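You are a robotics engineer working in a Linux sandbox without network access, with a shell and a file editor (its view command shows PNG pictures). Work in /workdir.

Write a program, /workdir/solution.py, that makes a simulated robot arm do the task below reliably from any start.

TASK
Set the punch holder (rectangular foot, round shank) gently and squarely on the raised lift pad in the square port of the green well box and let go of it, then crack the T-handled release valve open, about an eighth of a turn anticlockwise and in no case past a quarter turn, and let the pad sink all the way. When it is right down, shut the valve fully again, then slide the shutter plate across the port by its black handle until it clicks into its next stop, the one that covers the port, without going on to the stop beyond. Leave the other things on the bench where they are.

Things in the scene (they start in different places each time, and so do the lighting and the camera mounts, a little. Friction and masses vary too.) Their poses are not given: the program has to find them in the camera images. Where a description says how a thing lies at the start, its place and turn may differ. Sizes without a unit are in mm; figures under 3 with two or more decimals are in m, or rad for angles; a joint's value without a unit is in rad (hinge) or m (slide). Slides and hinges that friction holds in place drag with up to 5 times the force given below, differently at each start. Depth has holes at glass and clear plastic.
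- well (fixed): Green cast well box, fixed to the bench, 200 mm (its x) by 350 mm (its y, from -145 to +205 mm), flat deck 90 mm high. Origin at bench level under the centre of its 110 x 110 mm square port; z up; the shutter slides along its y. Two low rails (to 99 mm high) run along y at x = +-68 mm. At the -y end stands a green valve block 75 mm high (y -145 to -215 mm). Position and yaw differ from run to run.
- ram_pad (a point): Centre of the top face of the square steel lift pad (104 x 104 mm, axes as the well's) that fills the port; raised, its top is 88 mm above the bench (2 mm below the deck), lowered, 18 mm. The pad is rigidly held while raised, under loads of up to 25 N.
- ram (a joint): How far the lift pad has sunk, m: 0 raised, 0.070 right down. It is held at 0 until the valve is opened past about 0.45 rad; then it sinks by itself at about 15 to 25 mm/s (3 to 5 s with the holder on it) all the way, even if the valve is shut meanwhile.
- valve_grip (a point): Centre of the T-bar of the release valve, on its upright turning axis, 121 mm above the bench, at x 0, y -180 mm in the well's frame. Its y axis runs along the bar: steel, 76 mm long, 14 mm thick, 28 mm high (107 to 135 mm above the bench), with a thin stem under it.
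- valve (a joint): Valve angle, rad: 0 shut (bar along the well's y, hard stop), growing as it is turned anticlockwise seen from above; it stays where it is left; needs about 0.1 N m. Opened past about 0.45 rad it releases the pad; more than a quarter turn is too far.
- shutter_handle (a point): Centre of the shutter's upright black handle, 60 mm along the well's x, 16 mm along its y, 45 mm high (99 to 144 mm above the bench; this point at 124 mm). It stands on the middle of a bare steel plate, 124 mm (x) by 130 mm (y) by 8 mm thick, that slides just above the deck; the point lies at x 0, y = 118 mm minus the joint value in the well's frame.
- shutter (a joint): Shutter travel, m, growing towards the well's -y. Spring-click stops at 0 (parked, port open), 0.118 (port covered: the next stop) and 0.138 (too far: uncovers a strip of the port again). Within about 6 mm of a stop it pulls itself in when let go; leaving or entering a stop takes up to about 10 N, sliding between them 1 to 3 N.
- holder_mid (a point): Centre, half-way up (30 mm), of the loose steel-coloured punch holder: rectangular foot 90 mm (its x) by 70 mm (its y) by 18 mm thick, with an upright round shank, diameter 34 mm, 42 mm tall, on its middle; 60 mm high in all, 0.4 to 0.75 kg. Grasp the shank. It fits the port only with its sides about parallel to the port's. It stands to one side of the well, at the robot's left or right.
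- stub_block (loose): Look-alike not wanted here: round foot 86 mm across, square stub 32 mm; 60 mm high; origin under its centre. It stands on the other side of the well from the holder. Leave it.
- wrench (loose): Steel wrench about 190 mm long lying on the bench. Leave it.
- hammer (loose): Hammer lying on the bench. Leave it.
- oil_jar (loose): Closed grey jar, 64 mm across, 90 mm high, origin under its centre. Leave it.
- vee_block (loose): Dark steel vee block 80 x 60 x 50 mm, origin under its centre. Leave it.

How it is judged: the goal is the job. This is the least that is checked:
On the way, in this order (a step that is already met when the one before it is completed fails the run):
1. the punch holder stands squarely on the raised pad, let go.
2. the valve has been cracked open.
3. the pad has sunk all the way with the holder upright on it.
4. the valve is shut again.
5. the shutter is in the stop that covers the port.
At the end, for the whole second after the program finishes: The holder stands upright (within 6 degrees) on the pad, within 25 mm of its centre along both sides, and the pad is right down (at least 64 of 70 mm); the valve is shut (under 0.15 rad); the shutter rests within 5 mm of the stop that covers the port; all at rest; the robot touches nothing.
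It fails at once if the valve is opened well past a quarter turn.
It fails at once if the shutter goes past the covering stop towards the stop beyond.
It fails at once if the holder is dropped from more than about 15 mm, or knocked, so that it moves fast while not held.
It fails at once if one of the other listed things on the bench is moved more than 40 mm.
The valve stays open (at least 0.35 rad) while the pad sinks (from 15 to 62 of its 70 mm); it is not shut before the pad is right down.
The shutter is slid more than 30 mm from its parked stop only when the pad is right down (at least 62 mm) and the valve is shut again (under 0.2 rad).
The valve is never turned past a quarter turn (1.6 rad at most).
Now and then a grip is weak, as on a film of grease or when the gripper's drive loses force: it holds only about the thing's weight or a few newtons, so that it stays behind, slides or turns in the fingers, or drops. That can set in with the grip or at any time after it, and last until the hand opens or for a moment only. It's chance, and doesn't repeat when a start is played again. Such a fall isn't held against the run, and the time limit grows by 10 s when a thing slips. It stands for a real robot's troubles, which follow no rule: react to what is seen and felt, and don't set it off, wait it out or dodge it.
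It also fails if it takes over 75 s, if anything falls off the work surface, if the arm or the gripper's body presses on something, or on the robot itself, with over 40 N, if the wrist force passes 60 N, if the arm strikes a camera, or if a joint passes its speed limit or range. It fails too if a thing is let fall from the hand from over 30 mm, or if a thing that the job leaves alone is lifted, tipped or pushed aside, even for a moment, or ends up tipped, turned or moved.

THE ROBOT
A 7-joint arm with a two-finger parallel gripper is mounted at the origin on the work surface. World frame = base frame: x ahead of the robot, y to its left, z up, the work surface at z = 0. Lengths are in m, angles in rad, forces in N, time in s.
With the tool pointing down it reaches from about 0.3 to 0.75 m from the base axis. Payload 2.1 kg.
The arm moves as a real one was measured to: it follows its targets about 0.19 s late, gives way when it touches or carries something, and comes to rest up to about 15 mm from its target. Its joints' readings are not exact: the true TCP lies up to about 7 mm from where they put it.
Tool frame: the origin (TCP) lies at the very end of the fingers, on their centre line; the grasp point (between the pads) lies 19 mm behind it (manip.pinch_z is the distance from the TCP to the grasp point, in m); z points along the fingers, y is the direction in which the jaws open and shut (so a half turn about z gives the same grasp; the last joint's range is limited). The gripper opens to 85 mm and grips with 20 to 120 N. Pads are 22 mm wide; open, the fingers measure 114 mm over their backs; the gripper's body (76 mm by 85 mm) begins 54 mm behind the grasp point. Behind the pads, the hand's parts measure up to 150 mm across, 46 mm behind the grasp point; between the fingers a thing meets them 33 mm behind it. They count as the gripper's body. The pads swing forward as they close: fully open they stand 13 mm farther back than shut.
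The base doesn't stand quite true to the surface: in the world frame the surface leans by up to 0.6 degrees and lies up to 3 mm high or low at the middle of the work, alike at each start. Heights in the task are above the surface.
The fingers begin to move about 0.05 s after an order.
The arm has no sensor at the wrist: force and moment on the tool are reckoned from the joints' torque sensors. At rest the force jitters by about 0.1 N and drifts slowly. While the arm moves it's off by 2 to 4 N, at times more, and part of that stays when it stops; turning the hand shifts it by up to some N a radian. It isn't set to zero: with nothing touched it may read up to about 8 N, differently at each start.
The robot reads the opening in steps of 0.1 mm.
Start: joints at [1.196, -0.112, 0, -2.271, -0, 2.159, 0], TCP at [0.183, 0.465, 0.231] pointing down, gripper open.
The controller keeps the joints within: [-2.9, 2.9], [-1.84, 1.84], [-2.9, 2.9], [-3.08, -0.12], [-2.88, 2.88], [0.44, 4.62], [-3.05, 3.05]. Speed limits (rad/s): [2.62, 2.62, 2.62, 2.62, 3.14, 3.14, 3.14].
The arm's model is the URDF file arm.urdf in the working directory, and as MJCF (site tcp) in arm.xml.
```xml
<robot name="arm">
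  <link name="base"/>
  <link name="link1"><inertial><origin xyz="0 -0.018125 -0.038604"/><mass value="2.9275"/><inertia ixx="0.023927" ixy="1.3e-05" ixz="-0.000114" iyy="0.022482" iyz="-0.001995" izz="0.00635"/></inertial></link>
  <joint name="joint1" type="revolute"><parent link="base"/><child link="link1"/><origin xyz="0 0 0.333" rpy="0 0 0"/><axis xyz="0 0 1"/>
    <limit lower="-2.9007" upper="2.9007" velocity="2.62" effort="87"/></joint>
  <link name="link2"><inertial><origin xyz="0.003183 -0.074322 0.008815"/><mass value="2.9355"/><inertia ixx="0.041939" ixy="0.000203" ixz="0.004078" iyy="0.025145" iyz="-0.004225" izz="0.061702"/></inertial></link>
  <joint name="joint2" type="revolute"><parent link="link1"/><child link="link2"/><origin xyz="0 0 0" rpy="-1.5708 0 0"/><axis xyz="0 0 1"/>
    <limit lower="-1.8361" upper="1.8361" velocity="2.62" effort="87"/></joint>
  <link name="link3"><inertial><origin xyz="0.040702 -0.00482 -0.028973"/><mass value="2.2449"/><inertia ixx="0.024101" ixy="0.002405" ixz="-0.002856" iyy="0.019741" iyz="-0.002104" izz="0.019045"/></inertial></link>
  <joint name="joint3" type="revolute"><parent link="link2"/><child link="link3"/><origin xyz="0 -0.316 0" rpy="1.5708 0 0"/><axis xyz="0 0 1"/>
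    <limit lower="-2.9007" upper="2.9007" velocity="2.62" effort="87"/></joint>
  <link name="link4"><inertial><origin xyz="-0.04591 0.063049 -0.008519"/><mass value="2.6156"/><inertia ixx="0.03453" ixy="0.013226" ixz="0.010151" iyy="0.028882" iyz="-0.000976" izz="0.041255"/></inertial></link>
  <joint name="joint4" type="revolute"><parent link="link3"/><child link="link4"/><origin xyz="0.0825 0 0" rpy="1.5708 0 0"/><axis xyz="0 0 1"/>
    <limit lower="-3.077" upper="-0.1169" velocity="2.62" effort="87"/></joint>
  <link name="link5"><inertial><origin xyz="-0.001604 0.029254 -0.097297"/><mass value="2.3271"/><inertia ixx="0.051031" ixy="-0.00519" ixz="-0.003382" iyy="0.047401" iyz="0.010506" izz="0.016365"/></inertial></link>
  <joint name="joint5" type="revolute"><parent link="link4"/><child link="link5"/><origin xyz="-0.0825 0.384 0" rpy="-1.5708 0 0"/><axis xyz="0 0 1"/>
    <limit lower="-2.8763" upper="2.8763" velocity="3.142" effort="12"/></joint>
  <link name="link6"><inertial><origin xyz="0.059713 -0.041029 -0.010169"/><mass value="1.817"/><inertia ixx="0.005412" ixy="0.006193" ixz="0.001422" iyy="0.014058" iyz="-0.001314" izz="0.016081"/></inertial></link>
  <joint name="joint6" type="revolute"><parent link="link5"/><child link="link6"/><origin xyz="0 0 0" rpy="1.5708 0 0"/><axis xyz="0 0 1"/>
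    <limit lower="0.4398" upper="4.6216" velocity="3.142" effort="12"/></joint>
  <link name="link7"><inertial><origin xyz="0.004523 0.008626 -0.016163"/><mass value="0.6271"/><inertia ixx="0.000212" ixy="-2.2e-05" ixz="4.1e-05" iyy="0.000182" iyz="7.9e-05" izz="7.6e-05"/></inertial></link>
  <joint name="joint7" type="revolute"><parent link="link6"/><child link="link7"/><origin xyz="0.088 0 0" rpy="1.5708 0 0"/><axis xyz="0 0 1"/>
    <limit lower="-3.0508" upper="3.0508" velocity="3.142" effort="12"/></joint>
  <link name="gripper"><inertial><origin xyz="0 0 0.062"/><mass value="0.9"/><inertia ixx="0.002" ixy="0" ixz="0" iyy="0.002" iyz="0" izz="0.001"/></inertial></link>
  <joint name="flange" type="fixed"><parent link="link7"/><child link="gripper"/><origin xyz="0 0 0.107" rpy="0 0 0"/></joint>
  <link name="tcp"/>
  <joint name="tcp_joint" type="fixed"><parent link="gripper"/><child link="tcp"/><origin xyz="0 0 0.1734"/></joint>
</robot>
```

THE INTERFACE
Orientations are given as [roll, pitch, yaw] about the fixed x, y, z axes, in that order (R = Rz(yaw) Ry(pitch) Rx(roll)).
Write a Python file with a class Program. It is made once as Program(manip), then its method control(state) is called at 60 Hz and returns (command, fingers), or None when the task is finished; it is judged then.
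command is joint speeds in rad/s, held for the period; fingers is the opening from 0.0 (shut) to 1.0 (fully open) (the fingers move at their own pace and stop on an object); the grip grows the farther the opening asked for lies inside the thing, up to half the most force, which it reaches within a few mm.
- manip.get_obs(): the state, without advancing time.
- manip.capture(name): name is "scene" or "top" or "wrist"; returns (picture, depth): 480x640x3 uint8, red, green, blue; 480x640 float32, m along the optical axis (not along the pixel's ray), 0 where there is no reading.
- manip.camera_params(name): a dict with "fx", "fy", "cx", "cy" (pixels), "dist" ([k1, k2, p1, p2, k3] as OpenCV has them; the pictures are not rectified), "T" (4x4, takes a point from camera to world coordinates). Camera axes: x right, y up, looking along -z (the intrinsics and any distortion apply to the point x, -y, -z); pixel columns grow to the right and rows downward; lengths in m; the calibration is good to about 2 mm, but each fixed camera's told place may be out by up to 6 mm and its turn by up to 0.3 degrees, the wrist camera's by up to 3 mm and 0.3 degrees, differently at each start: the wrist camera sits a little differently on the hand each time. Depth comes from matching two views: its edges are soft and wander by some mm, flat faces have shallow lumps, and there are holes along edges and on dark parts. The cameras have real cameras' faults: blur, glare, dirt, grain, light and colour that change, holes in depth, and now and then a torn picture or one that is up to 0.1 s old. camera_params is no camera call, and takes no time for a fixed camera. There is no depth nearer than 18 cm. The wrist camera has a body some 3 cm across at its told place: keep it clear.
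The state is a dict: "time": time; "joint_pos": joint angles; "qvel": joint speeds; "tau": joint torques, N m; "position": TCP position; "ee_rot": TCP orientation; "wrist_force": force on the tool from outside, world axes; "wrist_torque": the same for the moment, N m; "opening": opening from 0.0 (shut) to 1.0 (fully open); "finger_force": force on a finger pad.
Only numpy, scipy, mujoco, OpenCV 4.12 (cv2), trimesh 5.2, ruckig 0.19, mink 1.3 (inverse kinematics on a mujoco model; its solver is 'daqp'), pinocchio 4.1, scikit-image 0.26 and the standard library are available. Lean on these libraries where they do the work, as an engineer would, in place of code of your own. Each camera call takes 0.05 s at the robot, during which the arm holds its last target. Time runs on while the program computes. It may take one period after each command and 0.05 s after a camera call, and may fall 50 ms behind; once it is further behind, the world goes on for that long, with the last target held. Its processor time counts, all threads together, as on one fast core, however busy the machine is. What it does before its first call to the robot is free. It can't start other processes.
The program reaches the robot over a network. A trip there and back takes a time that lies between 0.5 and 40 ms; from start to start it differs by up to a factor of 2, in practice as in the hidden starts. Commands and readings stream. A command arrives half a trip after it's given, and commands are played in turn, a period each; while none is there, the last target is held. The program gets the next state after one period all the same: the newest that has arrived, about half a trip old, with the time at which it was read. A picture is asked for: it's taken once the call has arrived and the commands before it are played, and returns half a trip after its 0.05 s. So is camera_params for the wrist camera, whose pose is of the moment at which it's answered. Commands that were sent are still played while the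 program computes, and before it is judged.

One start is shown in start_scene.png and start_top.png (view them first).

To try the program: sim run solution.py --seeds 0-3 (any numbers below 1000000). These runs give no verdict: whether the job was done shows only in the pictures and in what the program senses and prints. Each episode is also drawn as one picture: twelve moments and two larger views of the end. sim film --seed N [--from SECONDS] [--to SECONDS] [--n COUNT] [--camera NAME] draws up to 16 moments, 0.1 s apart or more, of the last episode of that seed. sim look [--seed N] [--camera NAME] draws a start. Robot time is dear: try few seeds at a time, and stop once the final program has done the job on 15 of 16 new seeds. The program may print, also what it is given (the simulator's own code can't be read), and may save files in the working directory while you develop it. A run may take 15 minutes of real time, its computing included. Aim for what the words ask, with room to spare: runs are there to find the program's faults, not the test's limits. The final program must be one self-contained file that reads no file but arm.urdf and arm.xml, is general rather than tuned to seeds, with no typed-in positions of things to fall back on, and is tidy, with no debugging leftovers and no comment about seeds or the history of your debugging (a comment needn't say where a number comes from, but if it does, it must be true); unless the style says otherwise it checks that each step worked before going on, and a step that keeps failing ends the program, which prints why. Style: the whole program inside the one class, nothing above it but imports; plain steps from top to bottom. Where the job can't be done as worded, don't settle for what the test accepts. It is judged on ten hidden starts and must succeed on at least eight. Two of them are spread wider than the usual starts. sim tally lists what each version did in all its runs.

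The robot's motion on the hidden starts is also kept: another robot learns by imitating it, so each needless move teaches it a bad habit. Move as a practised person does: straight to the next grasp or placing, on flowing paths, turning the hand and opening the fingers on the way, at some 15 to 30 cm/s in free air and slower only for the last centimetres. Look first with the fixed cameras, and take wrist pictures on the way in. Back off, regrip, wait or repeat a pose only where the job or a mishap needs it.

View /workdir/start_scene.png

View /workdir/start_top.png

```bash
cd /workdir; ls -la; cat arm.xml; sim --help; sim run --help; sim look --help; sim film --help; nproc; python -V
```

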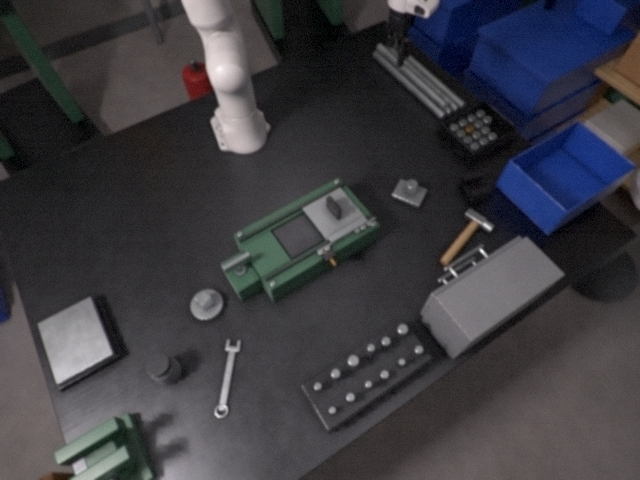

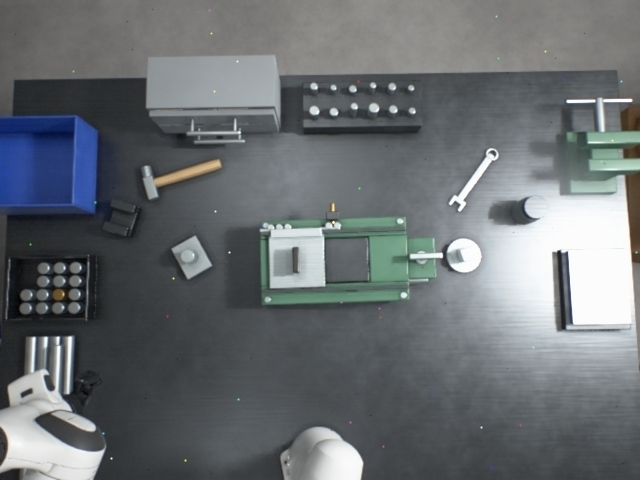

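```text
total 788
drwxr-xr-x  3 agent agent   4096 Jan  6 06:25 .
drwxr-xr-x 23 root  root    4096 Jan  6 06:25 ..
-rw-r--r--  1 agent agent   3548 Jan  1  1970 arm.urdf
-rw-r--r--  1 agent agent   2519 Jan  1  1970 arm.xml
drwxr-xr-x  2 agent agent   4096 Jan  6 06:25 pics
-rw-r--r--  1 agent agent 468492 Jan  1  1970 start_scene.png
-rw-r--r--  1 agent agent 314210 Jan  1  1970 start_top.png
<mujoco model="arm">
  <compiler angle="radian" eulerseq="XYZ"/>
  <worldbody>
    <body name="link1" pos="0 0 0.333" euler="0 0 0">
      <joint name="joint1" axis="0 0 1" range="-2.9007 2.9007" armature="0.254"/>
      <inertial pos="0 -0.018125 -0.038604" mass="2.9275" fullinertia="0.023927 0.022482 0.00635 1.3e-05 -0.000114 -0.001995"/>
      <body name="link2" pos="0 0 0" euler="-1.5708 0 0">
        <joint name="joint2" axis="0 0 1" range="-1.8361 1.8361" armature="0.169"/>
        <inertial pos="0.003183 -0.074322 0.008815" mass="2.9355" fullinertia="0.041939 0.025145 0.061702 0.000203 0.004078 -0.004225"/>
        <body name="link3" pos="0 -0.316 0" euler="1.5708 0 0">
          <joint name="joint3" axis="0 0 1" range="-2.9007 2.9007" armature="0.118"/>
          <inertial pos="0.040702 -0.00482 -0.028973" mass="2.2449" fullinertia="0.024101 0.019741 0.019045 0.002405 -0.002856 -0.002104"/>
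          <body name="link4" pos="0.0825 0 0" euler="1.5708 0 0">
            <joint name="joint4" axis="0 0 1" range="-3.077 -0.1169" armature="0.106"/>
            <inertial pos="-0.04591 0.063049 -0.008519" mass="2.6156" fullinertia="0.03453 0.028882 0.041255 0.013226 0.010151 -0.000976"/>
            <body name="link5" pos="-0.0825 0.384 0" euler="-1.5708 0 0">
              <joint name="joint5" axis="0 0 1" range="-2.8763 2.8763" armature="0.0643"/>
              <inertial pos="-0.001604 0.029254 -0.097297" mass="2.3271" fullinertia="0.051031 0.047401 0.016365 -0.00519 -0.003382 0.010506"/>
              <body name="link6" pos="0 0 0" euler="1.5708 0 0">
                <joint name="joint6" axis="0 0 1" range="0.4398 4.6216" armature="0.0464"/>
                <inertial pos="0.059713 -0.041029 -0.010169" mass="1.817" fullinertia="0.005412 0.014058 0.016081 0.006193 0.001422 -0.001314"/>
                <body name="link7" pos="0.088 0 0" euler="1.5708 0 0">
                  <joint name="joint7" axis="0 0 1" range="-3.0508 3.0508" armature="0.0324"/>
                  <inertial pos="0.004523 0.008626 -0.016163" mass="0.6271" fullinertia="0.000212 0.000182 7.6e-05 -2.2e-05 4.1e-05 7.9e-05"/>
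                  <body name="gripper" pos="0 0 0.107" euler="0 0 0">
                    <inertial pos="0 0 0.062" mass="0.9" diaginertia="0.002 0.002 0.001"/>
                    <site name="tcp" pos="0 0 0.1734"/>
                  </body>
                </body>
              </body>
            </body>
          </body>
        </body>
      </body>
    </body>
  </worldbody>
</mujoco>usage: sim [-h] {run,look,film,tally} ...

positional arguments:
  {run,look,film,tally}

options:
  -h, --help            show this help message and exit
usage: sim run [-h] [--seeds SEEDS] [--film] program

positional arguments:
  program

options:
  -h, --help     show this help message and exit
  --seeds SEEDS
  --film
usage: sim look [-h] [--seed SEED] [--camera CAMERA]

options:
  -h, --help       show this help message and exit
  --seed SEED
  --camera CAMERA
usage: sim film [-h] [--seed SEED] [--from START] [--to STOP] [--n N]
                [--camera CAMERA]

options:
  -h, --help       show this help message and exit
  --seed SEED
  --from START
  --to STOP
  --n N
  --camera CAMERA
4
Python 3.13.15
```

```bash
cd /workdir; for s in 1 2 3 4 5 6; do sim look --seed $s --camera top; done; sim look --seed 1 --camera wrist; ls pics; sim tally
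```

```text
picture: /workdir/pics/look_1.png
picture: /workdir/pics/look_2.png
picture: /workdir/pics/look_3.png
picture: /workdir/pics/look_4.png
picture: /workdir/pics/look_5.png
picture: /workdir/pics/look_6.png
picture: /workdir/pics/look_7.png
look_1.png
look_2.png
look_3.png
look_4.png
look_5.png
look_6.png
look_7.png
no runs yet
```

```bash
cd /workdir; python -c "
import cv2,numpy as np
I=[cv2.imread(f'pics/look_{i}.png') for i in range(1,7)]
print(I[0].shape)
cv2.imwrite('m.png',np.vstack([np.hstack(I[:3]),np.hstack(I[3:])]))"
```

View /workdir/m.png

View /workdir/pics/look_7.png

```text
(480, 640, 3)
```

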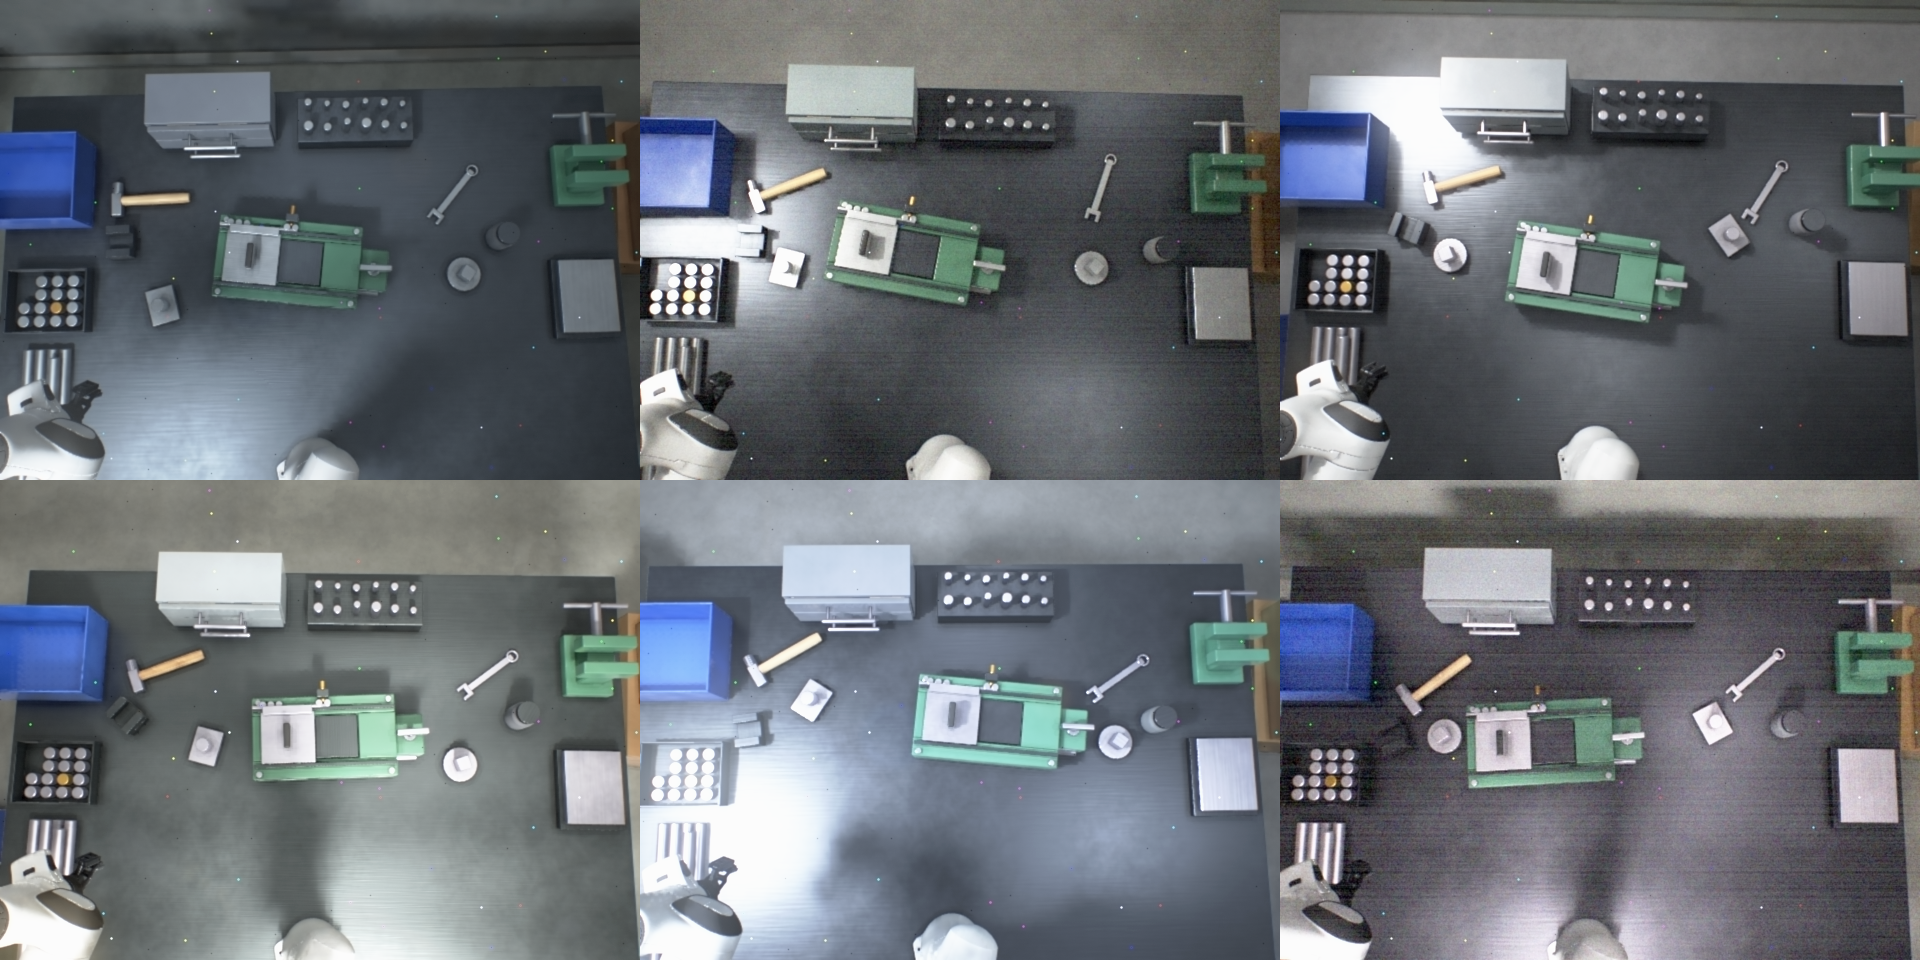

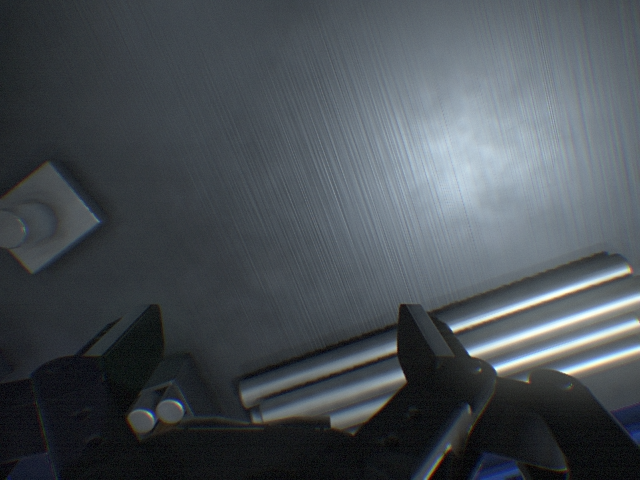

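```bash
cd /workdir; mkdir -p data; cat > probe.py <<'E'
import numpy as np, pickle, os
class Program:
    def __init__(s, manip):
        s.m=manip
    def control(s, st):
        d={'st':st}
        for c in ['top','scene','wrist']:
            d[c]=[s.m.capture(c) for i in range(3)]
            d[c+'_p']=s.m.camera_params(c)
        n=len([f for f in os.listdir('data') if f.startswith('p')])
        pickle.dump(d,open(f'data/p{n}_{os.getpid()}.pkl','wb'))
        print(st, s.m.pinch_z, s.m.get_obs()['time'], [x for x in dir(s.m) if x[0]!='_'])
        for c in ['top','scene','wrist']: print(c,d[c+'_p'])
        return None
E
time sim run probe.py --seeds 1-6 | cut -c1-400 | head -70; ls data pics
```

```text
seed 1: ran (1.8 s)
  peaks (forces smoothed over 0.04 s; joint_speed as a share of its limit): {'wrist_N': 0.04, 'joint_speed': 0.0}
  printed:
    {'time': 0.0, 'joint_pos': array([ 1.19600031e+00, -1.08966759e-01,  1.23138981e-07, -2.27083938e+00,
            3.07713909e-07,  2.15934400e+00, -4.87512241e-07]), 'qvel': array([-0.00126123, -0.00024094,  0.00161938,  0.00130654,  0.00111048,
            0.00076206,  0.00040101]), 'tau': array([  0.76203036, -27.2475367 ,   0.7354793 ,  24.72389606,
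             0.66412294,   3.11869644,  -0.06378425]), 'position': array([0.18295362, 0.46506844, 0.22999339]), 'ee_rot': array([-3.14159241e+00,  2.52861890e-03,  1.19600075e+00]), 'wrist_force': array([-0.09795779, -3.54618048, -1.06811402]), 'wrist_torque': array([-0.16397501,  0.05003705, -0.16907467]), 'finger_force': 0.0, 'opening': 0.9998477751756438} 0.0187 0.5 ['IKError', 'camera_params',
    top {'fx': 535.39, 'fy': 535.39, 'cx': 319.5, 'cy': 239.5, 'dist': array([0., 0., 0., 0., 0.]), 'T': array([[-2.00007556e-02,  9.90368333e-01, -1.37005605e-01,
             3.69092042e-01],
           [-9.99782079e-01, -1.89920463e-02,  8.66589188e-03,
            -6.98054076e-04],
           [ 5.98040810e-03,  1.37149072e-01,  9.90532365e-01,
             1.38216380e+00],
           [ 0.00000000e+00,  0.00000000e+00,  0.00000000e+00,
             1.00000000e+00]])}
    scene {'fx': 429.8, 'fy': 429.6, 'cx': 320.5, 'cy': 239.9, 'dist': array([-0.028 ,  0.0185,  0.    ,  0.    ,  0.    ]), 'T': array([[ 0.6239195 , -0.67306141,  0.39713071,  0.99555759],
           [ 0.78148246,  0.53936825, -0.31363524, -0.36314408],
           [-0.00310392,  0.50603382,  0.86250805,  1.08041964],
           [ 0.        ,  0.        ,  0.        ,  1.        ]])}
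    wrist {'fx': 392.96, 'fy': 391.87, 'cx': 312.03, 'cy': 242.01, 'dist': array([-0.05149,  0.05464, -0.00058,  0.00043, -0.01781]), 'T': array([[-9.30964508e-01, -3.52985074e-01, -9.33092785e-02,
             1.49805246e-01],
           [ 3.65109553e-01, -8.99828616e-01, -2.38754007e-01,
             4.07452970e-01],
           [ 3.14242113e-04, -2.56339616e-01,  9.66586728e-01,
             3.71818823e-01],
           [ 0.00000000e+00,  0.00000000e+00,  0.00000000e+00,
             1.00000000e+00]])}
seed 2: ran (1.78 s)
  peaks (forces smoothed over 0.04 s; joint_speed as a share of its limit): {'wrist_N': 0.04, 'joint_speed': 0.0}
  printed:
    {'time': 0.0, 'joint_pos': array([ 1.19600217e+00, -1.08966712e-01,  1.01305001e-06, -2.27083813e+00,
           -1.19766973e-06,  2.15934511e+00,  4.34611140e-07]), 'qvel': array([ 7.55551929e-04,  3.03810250e-04,  9.63459074e-04, -8.69973448e-04,
            9.41937850e-04,  6.54024016e-05, -2.10368892e-05]), 'tau': array([-3.53396461e-03, -2.86326964e+01, -6.47469310e-02,  2.49356936e+01,
            4.17859247e-01,  2.81345919e+00,  2.74700288e-02]), 'position': array([0.18295292, 0.46506962, 0.22999403]), 'ee_rot': array([3.14159155e+00, 2.52630795e-03, 1.19600341e+00]), 'wrist_force': array([-0.17623004, -0.36551959, -3.76612173]), 'wrist_torque': array([ 0.14076807,  0.25720689, -0.03306849]), 'finger_force': 0.0, 'opening': 0.9998477751756438} 0.0187 0.4833 ['IKError', 'camera
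    top {'fx': 535.39, 'fy': 535.39, 'cx': 319.5, 'cy': 239.5, 'dist': array([0., 0., 0., 0., 0.]), 'T': array([[ 0.01457957,  0.99095476, -0.13340205,  0.38053503],
           [-0.99931048,  0.01899703,  0.03190118,  0.0163091 ],
           [ 0.03414687,  0.13284496,  0.99054844,  1.38727438],
           [ 0.        ,  0.        ,  0.        ,  1.        ]])}
    scene {'fx': 429.8, 'fy': 429.6, 'cx': 320.5, 'cy': 239.9, 'dist': array([-0.028 ,  0.0185,  0.    ,  0.    ,  0.    ]), 'T': array([[ 0.58824429, -0.70430908,  0.39738819,  1.01213506],
           [ 0.80845784,  0.52378116, -0.26841986, -0.33533471],
           [-0.0190939 ,  0.47916805,  0.87751547,  1.10424474],
           [ 0.        ,  0.        ,  0.        ,  1.        ]])}
    wrist {'fx': 392.96, 'fy': 391.87, 'cx': 312.03, 'cy': 242.01, 'dist': array([-0.05149,  0.05464, -0.00058,  0.00043, -0.01781]), 'T': array([[-9.30964406e-01, -3.52985343e-01, -9.33092805e-02,
             1.49811641e-01],
           [ 3.65109813e-01, -8.99828493e-01, -2.38754074e-01,
             4.07452541e-01],
           [ 3.14339497e-04, -2.56339679e-01,  9.66586711e-01,
             3.71818232e-01],
           [ 0.00000000e+00,  0.00000000e+00,  0.00000000e+00,
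             1.00000000e+00]])}
seed 3: ran (1.81 s)
  peaks (forces smoothed over 0.04 s; joint_speed as a share of its limit): {'wrist_N': 0.04, 'joint_speed': 0.0}
  printed:
    {'time': 0.0, 'joint_pos': array([ 1.19600083e+00, -1.08966961e-01, -3.68936551e-07, -2.27083829e+00,
            2.16996699e-06,  2.15934327e+00,  8.70916988e-07]), 'qvel': array([ 4.28680245e-05,  5.73274555e-04, -1.24198146e-04, -5.52081426e-04,
            2.80461995e-04, -1.10504713e-03, -1.99086543e-04]), 'tau': array([  0.62828076, -25.8870845 ,   0.5091546 ,  21.87925294,
             0.7710966 ,   2.06584448,   0.08150346]), 'position': array([0.18295338, 0.46506884, 0.22999392]), 'ee_rot': array([-3.14159081e+00,  2.52805536e-03,  1.19599839e+00]), 'wrist_force': array([1.52664921, 0.78940732, 1.69644705]), 'wrist_torque': array([ 0.10694221, -0.13742651, -0.03872956]), 'finger_force': 0.0, 'opening': 0.9998477751756438} 0.0187 0.5083 ['IKError', 'camera_params',
    top {'fx': 535.39, 'fy': 535.39, 'cx': 319.5, 'cy': 239.5, 'dist': array([0., 0., 0., 0., 0.]), 'T': array([[ 2.32968083e-02,  9.94101673e-01, -1.05920355e-01,
             3.93567296e-01],
           [-9.99722045e-01,  2.35489882e-02,  1.13062067e-03,
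            -4.79429578e-04],
           [ 3.61826910e-03,  1.05864574e-01,  9.94373974e-01,
             1.38831784e+00],
           [ 0.00000000e+00,  0.00000000e+00,  0.00000000e+00,
             1.00000000e+00]])}
    scene {'fx': 429.8, 'fy': 429.6, 'cx': 320.5, 'cy': 239.9, 'dist': array([-0.028 ,  0.0185,  0.    ,  0.    ,  0.    ]), 'T': array([[ 0.59447867, -0.70018315,  0.39539684,  1.01136242],
           [ 0.80400777,  0.52547133, -0.2783009 , -0.35076198],
           [-0.0129081 ,  0.48334608,  0.87533419,  1.10567524],
           [ 0.        ,  0.        ,  0.        ,  1.        ]])}
    wrist {'fx': 392.96, 'fy': 391.87, 'cx': 312.03, 'cy': 242.01, 'dist': array([-0.05149,  0.05464, -0.00058,  0.00043, -0.01781]), 'T': array([[-9.30964421e-01, -3.52985298e-01, -9.33093018e-02,
data:
p0_1374.pkl
p1_1375.pkl
p2_1371.pkl
p3_1378.pkl
p4_3328.pkl
p5_3331.pkl

pics:
look_1.png
look_2.png
look_3.png
look_4.png
look_5.png
look_6.png
look_7.png

real	0m51.396s
user	0m0.069s
sys	0m0.032s
```

```bash
cd /workdir; cat > lib.py <<'E'
import numpy as np, cv2, pickle, glob
from scipy.spatial.transform import Rotation as Rot
def cloud(depth,p):
    K=np.array([[p['fx'],0,p['cx']],[0,p['fy'],p['cy']],[0,0,1]])
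    u,v=np.meshgrid(np.arange(640.),np.arange(480.))
    n=cv2.undistortPoints(np.stack([u,v],-1).reshape(-1,1,2),K,np.array(p['dist'])).reshape(480,640,2)
    P=np.stack([n[...,0]*depth,-n[...,1]*depth,-depth],-1)
    return P@p['T'][:3,:3].T+p['T'][:3,3]
def col(z,ok,lo=-.01,hi=.15):
    c=cv2.applyColorMap(np.clip((z-lo)/(hi-lo)*255,0,255).astype(np.uint8),cv2.COLORMAP_TURBO); c[~ok]=0; return c
E
python -c "
from lib import *
rows=[]
for f in sorted(glob.glob('data/p*.pkl'))[:3]:
    d=pickle.load(open(f,'rb'))
    r=[]
    for c in ['top','scene','wrist']:
        D=d[c][0][1]; P=cloud(D,d[c+'_p']); r.append(col(P[...,2],D>0))
    rows.append(np.hstack(r))
    st=d['st'];T=np.eye(4);T[:3,:3]=Rot.from_euler('xyz',st['ee_rot']).as_matrix();T[:3,3]=st['position']
    print(np.round(np.linalg.inv(T)@d['wrist_p']['T'],4))
cv2.imwrite('m.png',np.vstack(rows))
rows=[]
for f in sorted(glob.glob('data/p*.pkl')):
    d=pickle.load(open(f,'rb'));D=d['top'][0][1]; P=cloud(D,d['top_p'])
    rows.append(cv2.resize(np.hstack([col(P[...,2],D>0)[170:340,90:550],d['top'][0][0][170:340,90:550,::-1]]),None,fx=2,fy=2,interpolation=0))
cv2.imwrite('m2.png',np.vstack(rows))
"
```

View /workdir/m.png

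View /workdir/m2.png

```text
[[-1.000e-03 -9.659e-01 -2.588e-01 -6.610e-02]
 [-1.000e+00  9.000e-04  6.000e-04 -9.700e-03]
 [-3.000e-04  2.588e-01 -9.659e-01 -1.417e-01]
 [ 0.000e+00  0.000e+00  0.000e+00  1.000e+00]]
[[-1.000e-03 -9.659e-01 -2.588e-01 -6.610e-02]
 [-1.000e+00  9.000e-04  6.000e-04 -9.800e-03]
 [-3.000e-04  2.588e-01 -9.659e-01 -1.417e-01]
 [ 0.000e+00  0.000e+00  0.000e+00  1.000e+00]]
[[-1.000e-03 -9.659e-01 -2.588e-01 -6.610e-02]
 [-1.000e+00  9.000e-04  6.000e-04 -9.800e-03]
 [-3.000e-04  2.588e-01 -9.659e-01 -1.417e-01]
 [ 0.000e+00  0.000e+00  0.000e+00  1.000e+00]]
```

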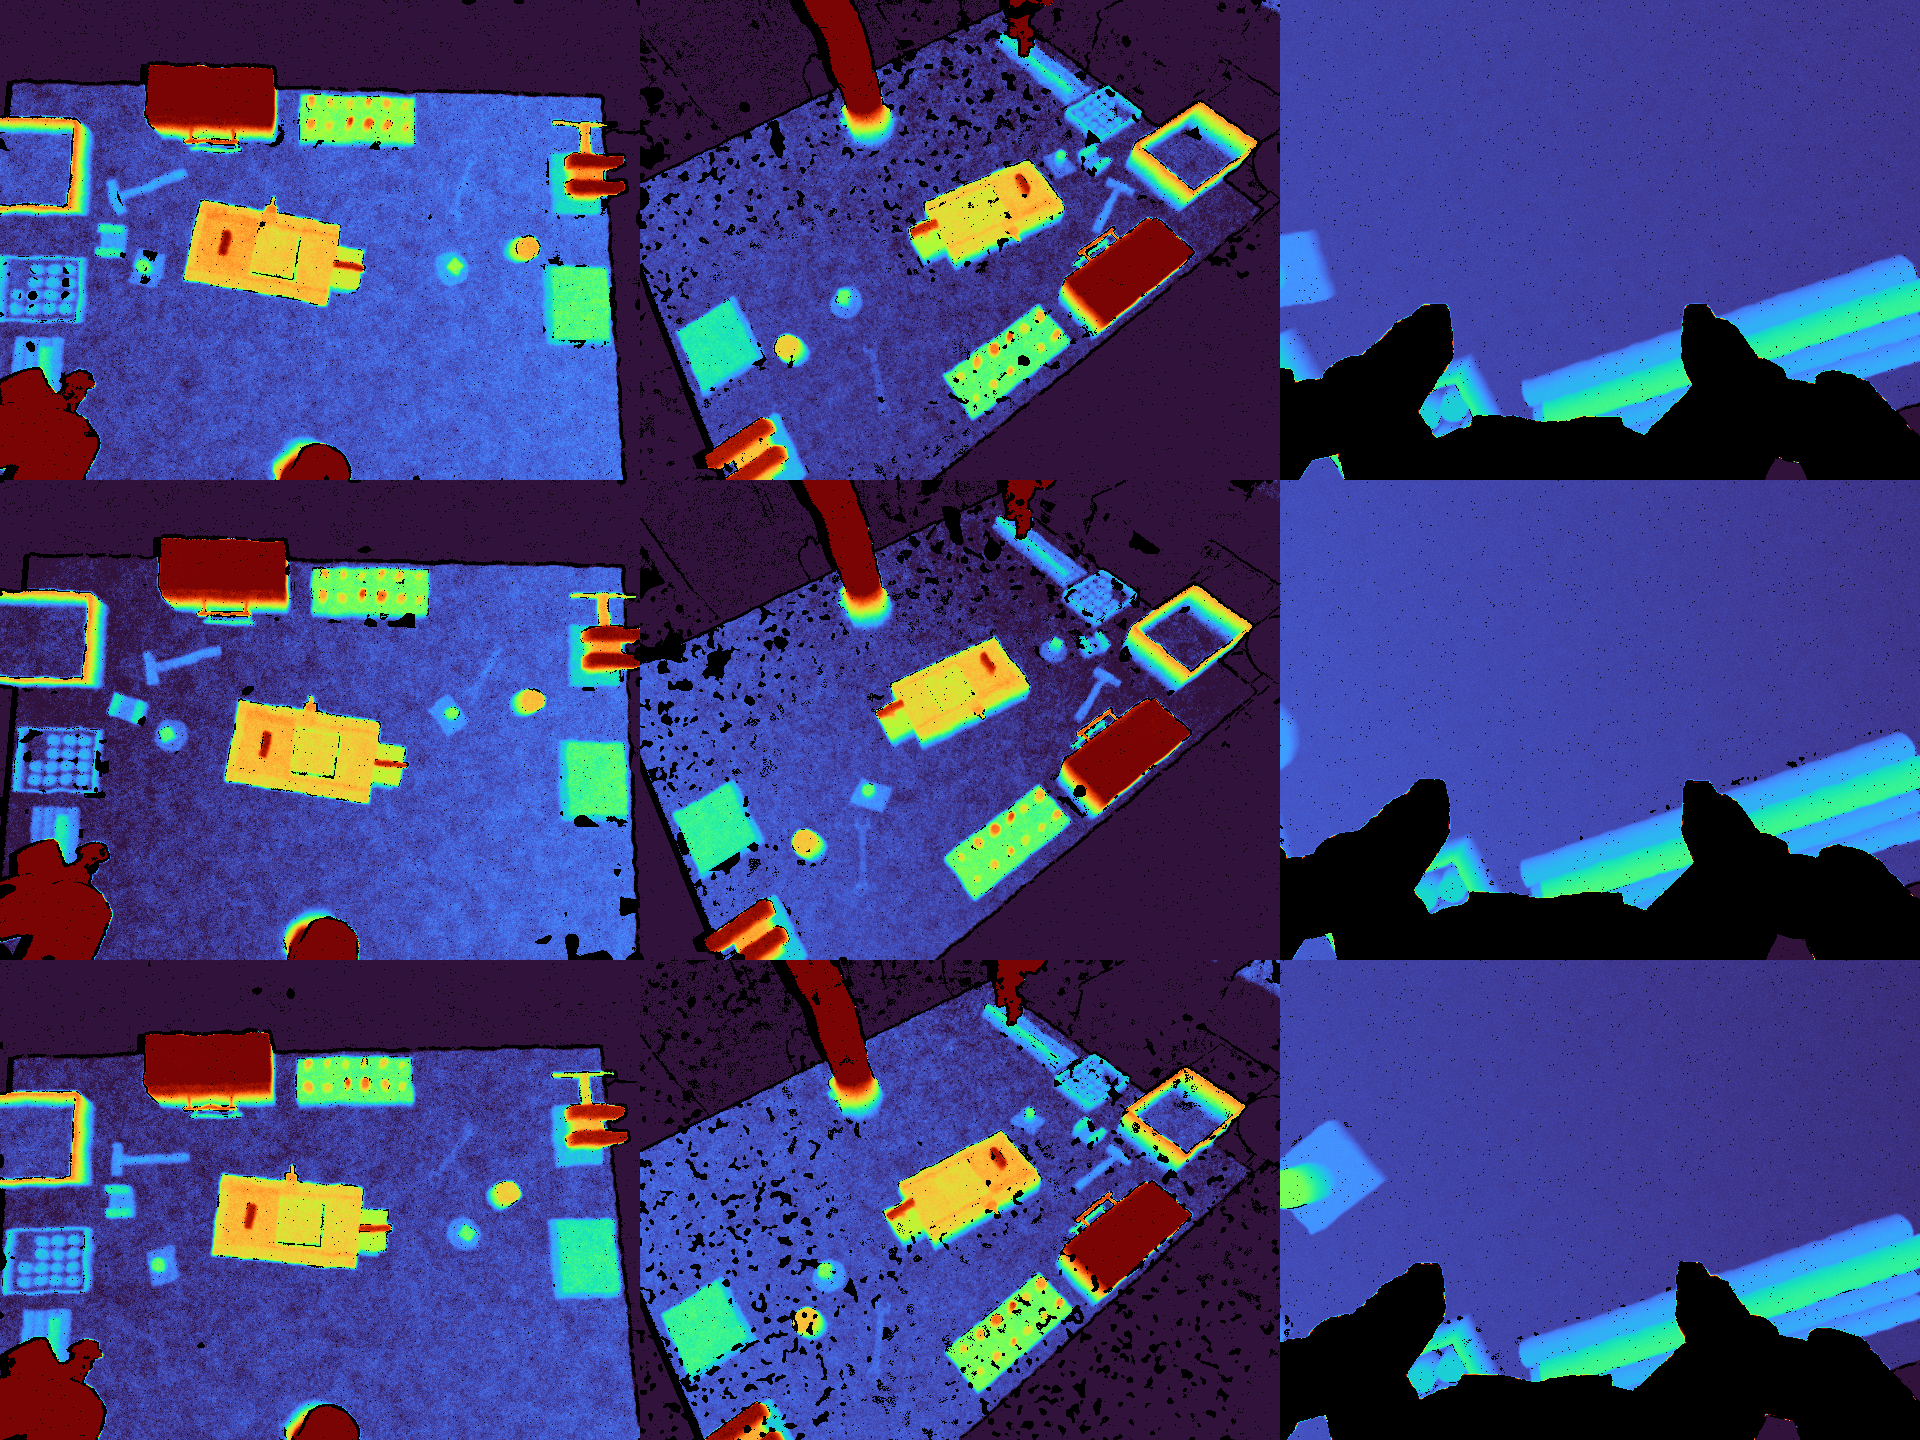

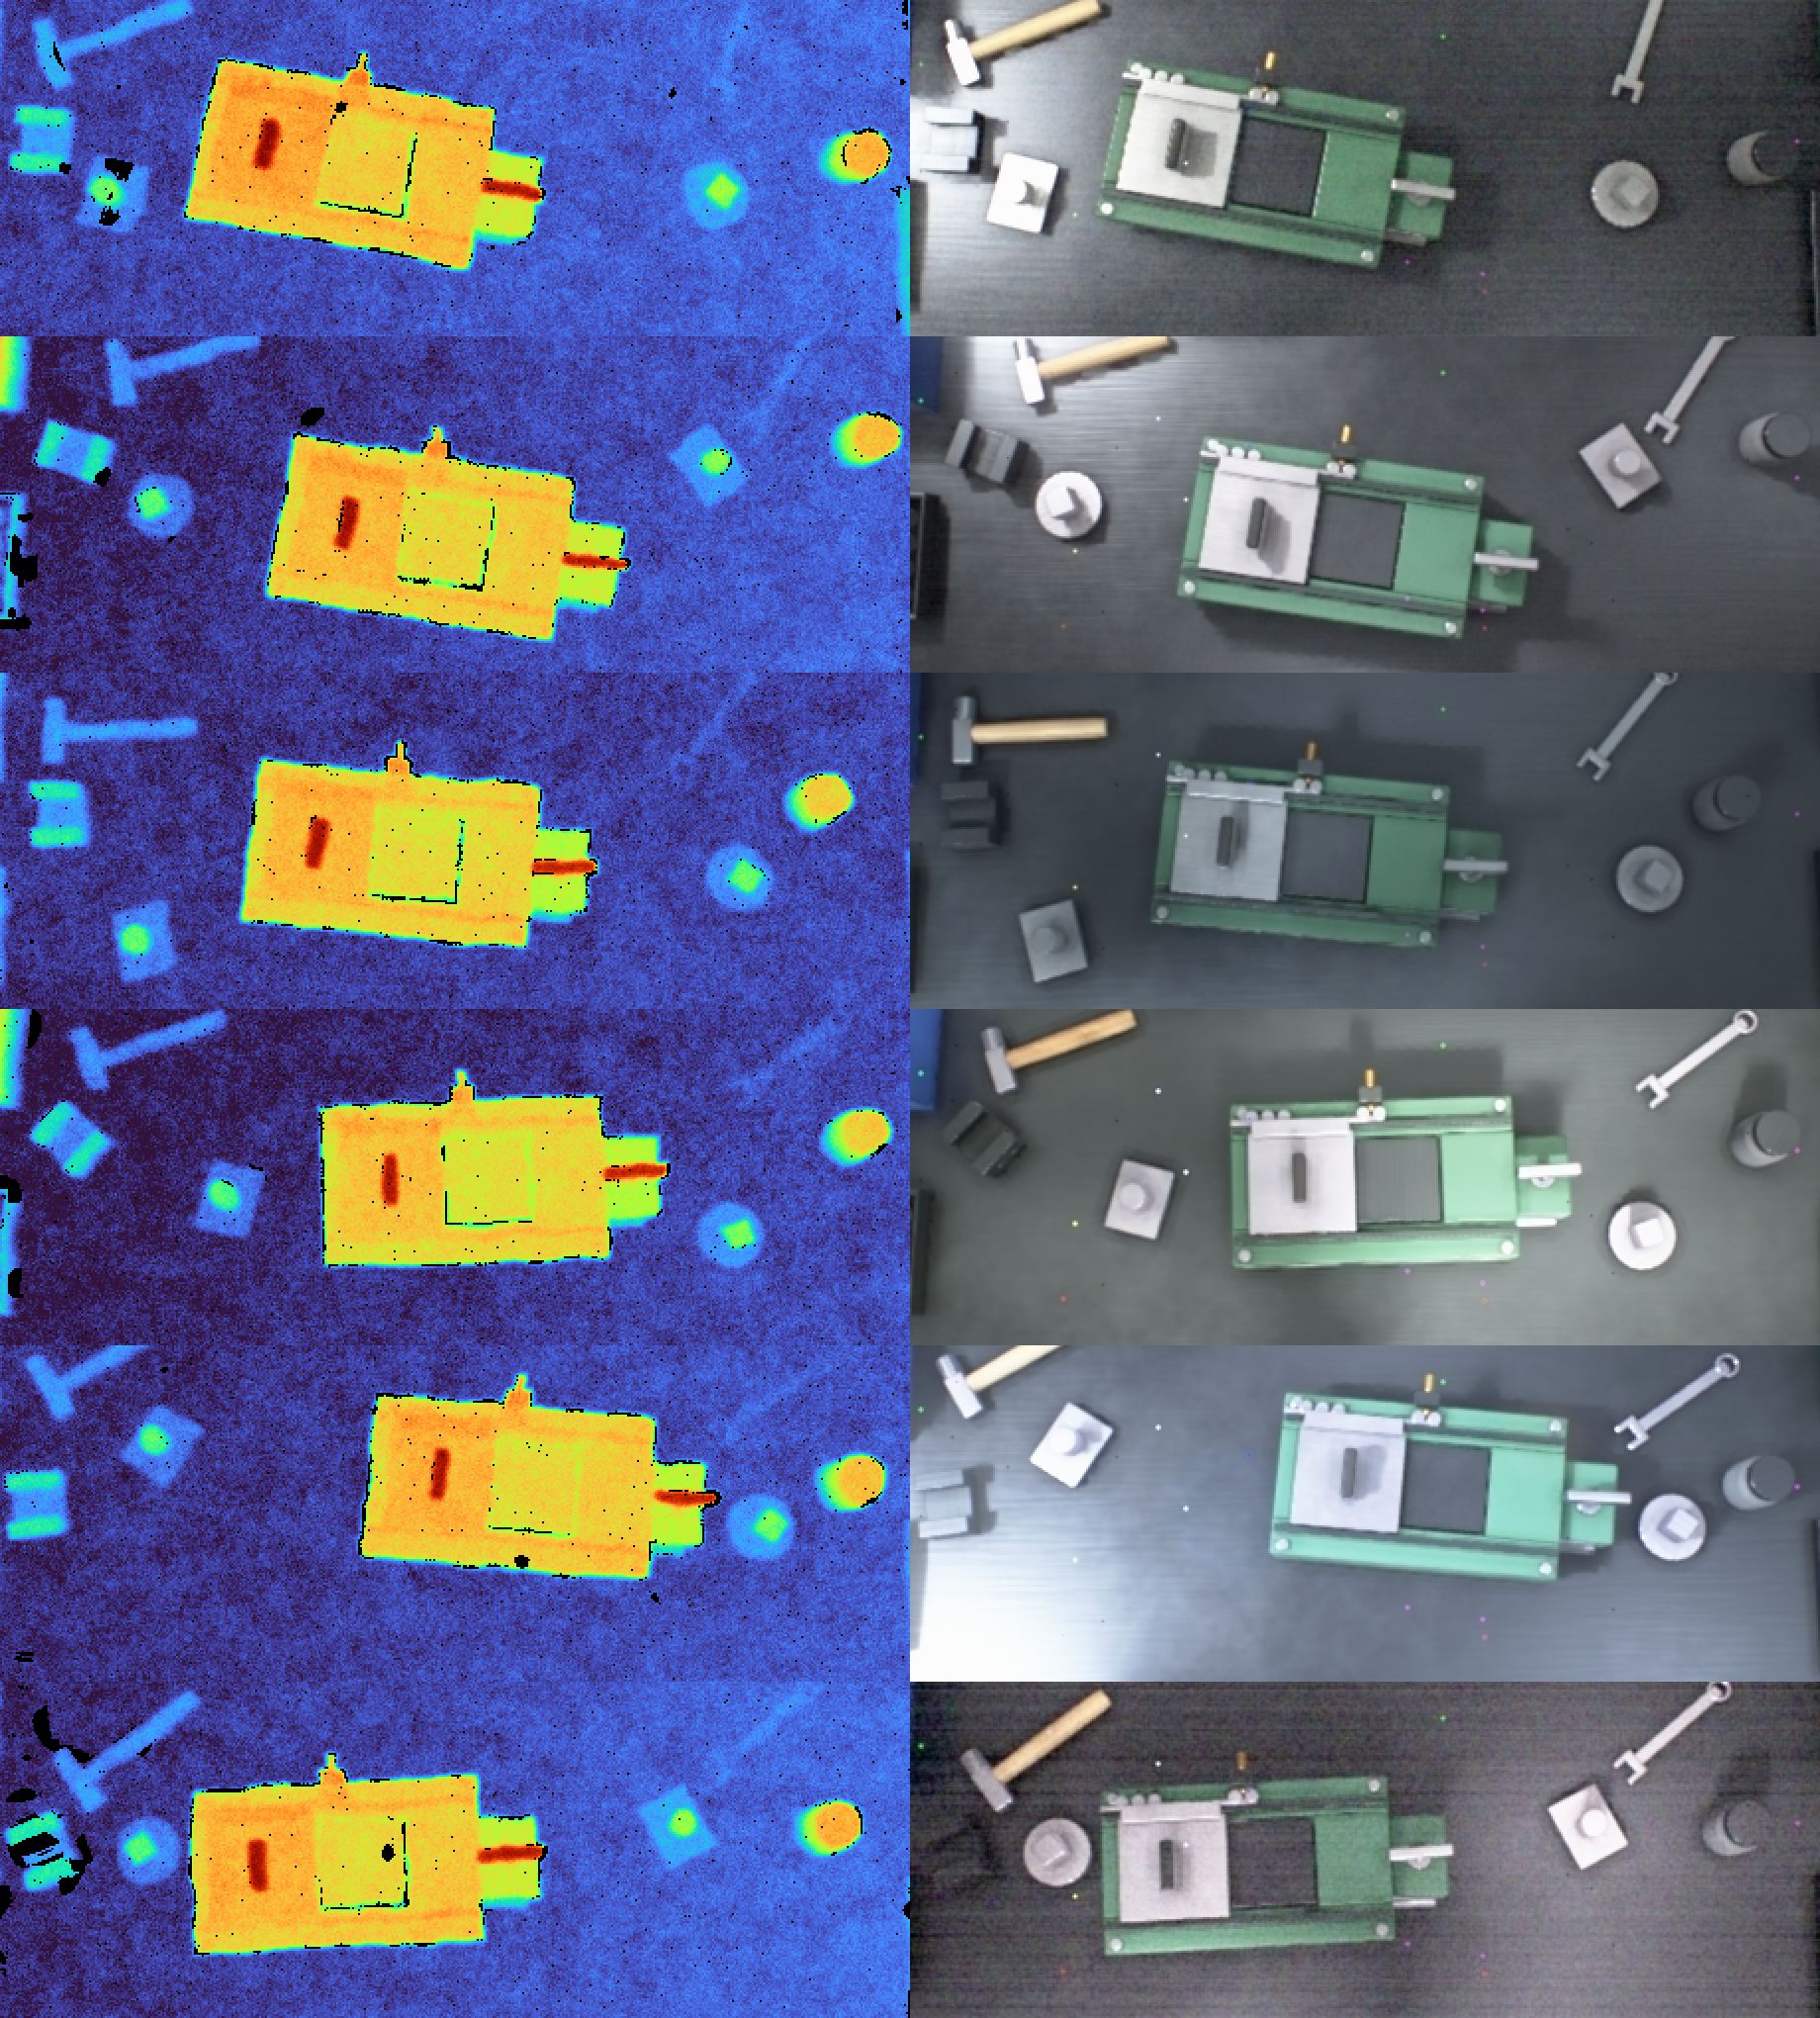

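```bash
cd /workdir; cat > probe2.py <<'E'
import numpy as np, pickle, os, mujoco, mink, ruckig, time
from scipy.spatial.transform import Rotation as Rot
class Program:
    def __init__(s, manip):
        s.m=manip
        s.model=mujoco.MjModel.from_xml_path('arm.xml')
        s.cfg=mink.Configuration(s.model)
        s.task=mink.FrameTask('tcp','site',1.0,1.0)
        s.post=mink.PostureTask(s.model,cost=[0,0,0.05,0,0,0,0]); s.post.set_target(np.zeros(7))
        s.g=s.run(); s.log=[]; s.pics=[]
    def control(s,st):
        s.st=st
        r=next(s.g,None)
        if r is None:
            pickle.dump((s.log,s.pics),open(f'data/m{os.getpid()}.pkl','wb'))
        return r
    def tick(s,p):
        s.task.set_target(mink.SE3.from_rotation_and_translation(mink.SO3.from_rpy_radians(np.pi,0,p[3]),p[:3]))
        v=mink.solve_ik(s.cfg,[s.task,s.post],1/60,'daqp',damping=1e-6)
        s.cfg.integrate_inplace(v,1/60)
        s.log.append((s.st,s.cfg.q.copy(),p.copy()))
        yield v,1.0
    def cap(s,c):
        t=s.st['time']; im=s.m.capture(c); t1=s.m.get_obs()['time']; p=s.m.camera_params(c) 
        s.pics.append((c,t,t1,im,p,len(s.log)))
    def go(s,g,T,hold,pics=()):
        a=s.p.copy(); g=np.array(g); n=int(T*60)
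        for i in range(n+int(hold*60)):
            u=min(1,(i+1)/n); s.p=a+(g-a)*(10*u**3-15*u**4+6*u**5)
            if i in pics: s.cap('wrist')
            yield from s.tick(s.p)
    def run(s):
        s.cfg.update(s.st['joint_pos']); s.p=np.r_[s.st['position'],s.st['ee_rot'][2]]
        s.cap('top')
        yield from s.go([.445,.385,.2,1.4],2,.7); s.cap('wrist')
        yield from s.go([.445,.385,.12,1.4],.8,.7,[15,25,35]); s.cap('wrist')
        yield from s.go([.445,.385,.22,1.4],.8,.3)
        yield from s.go([.51,.04,.22,1.45],2.2,.7,[40,60,80]); s.cap('wrist')
        for k in range(3):
            yield from s.go(s.p+[.002,0,0,0],.2,.4)
        for k in range(3):
            yield from s.go(s.p+[0,-.002,0,0],.2,.4)
        yield from s.go([.49,-.14,.2,1.45],1.4,.6); s.cap('wrist');s.cap('top');s.cap('scene')
        yield from s.go([.49,-.14,.2,2.25],1.,.6); s.cap('top');s.cap('scene')
        yield from s.go([.52,.16,.21,-.1],2.2,.6); s.cap('wrist')
E
time sim run probe2.py --seeds 1; ls data
```

```text
seed 1: ran (20.55 s, 0.05 s of it while the program computed)
  peaks (forces smoothed over 0.04 s; joint_speed as a share of its limit): {'wrist_N': 1.53, 'joint_speed': 0.68}
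seed 1 drawn, picture: /workdir/pics/film_7_1.png
1 run
m4330.pkl
p0_1374.pkl
p1_1375.pkl
p2_1371.pkl
p3_1378.pkl
p4_3328.pkl
p5_3331.pkl

real	1m16.006s
user	0m0.073s
sys	0m0.022s
```

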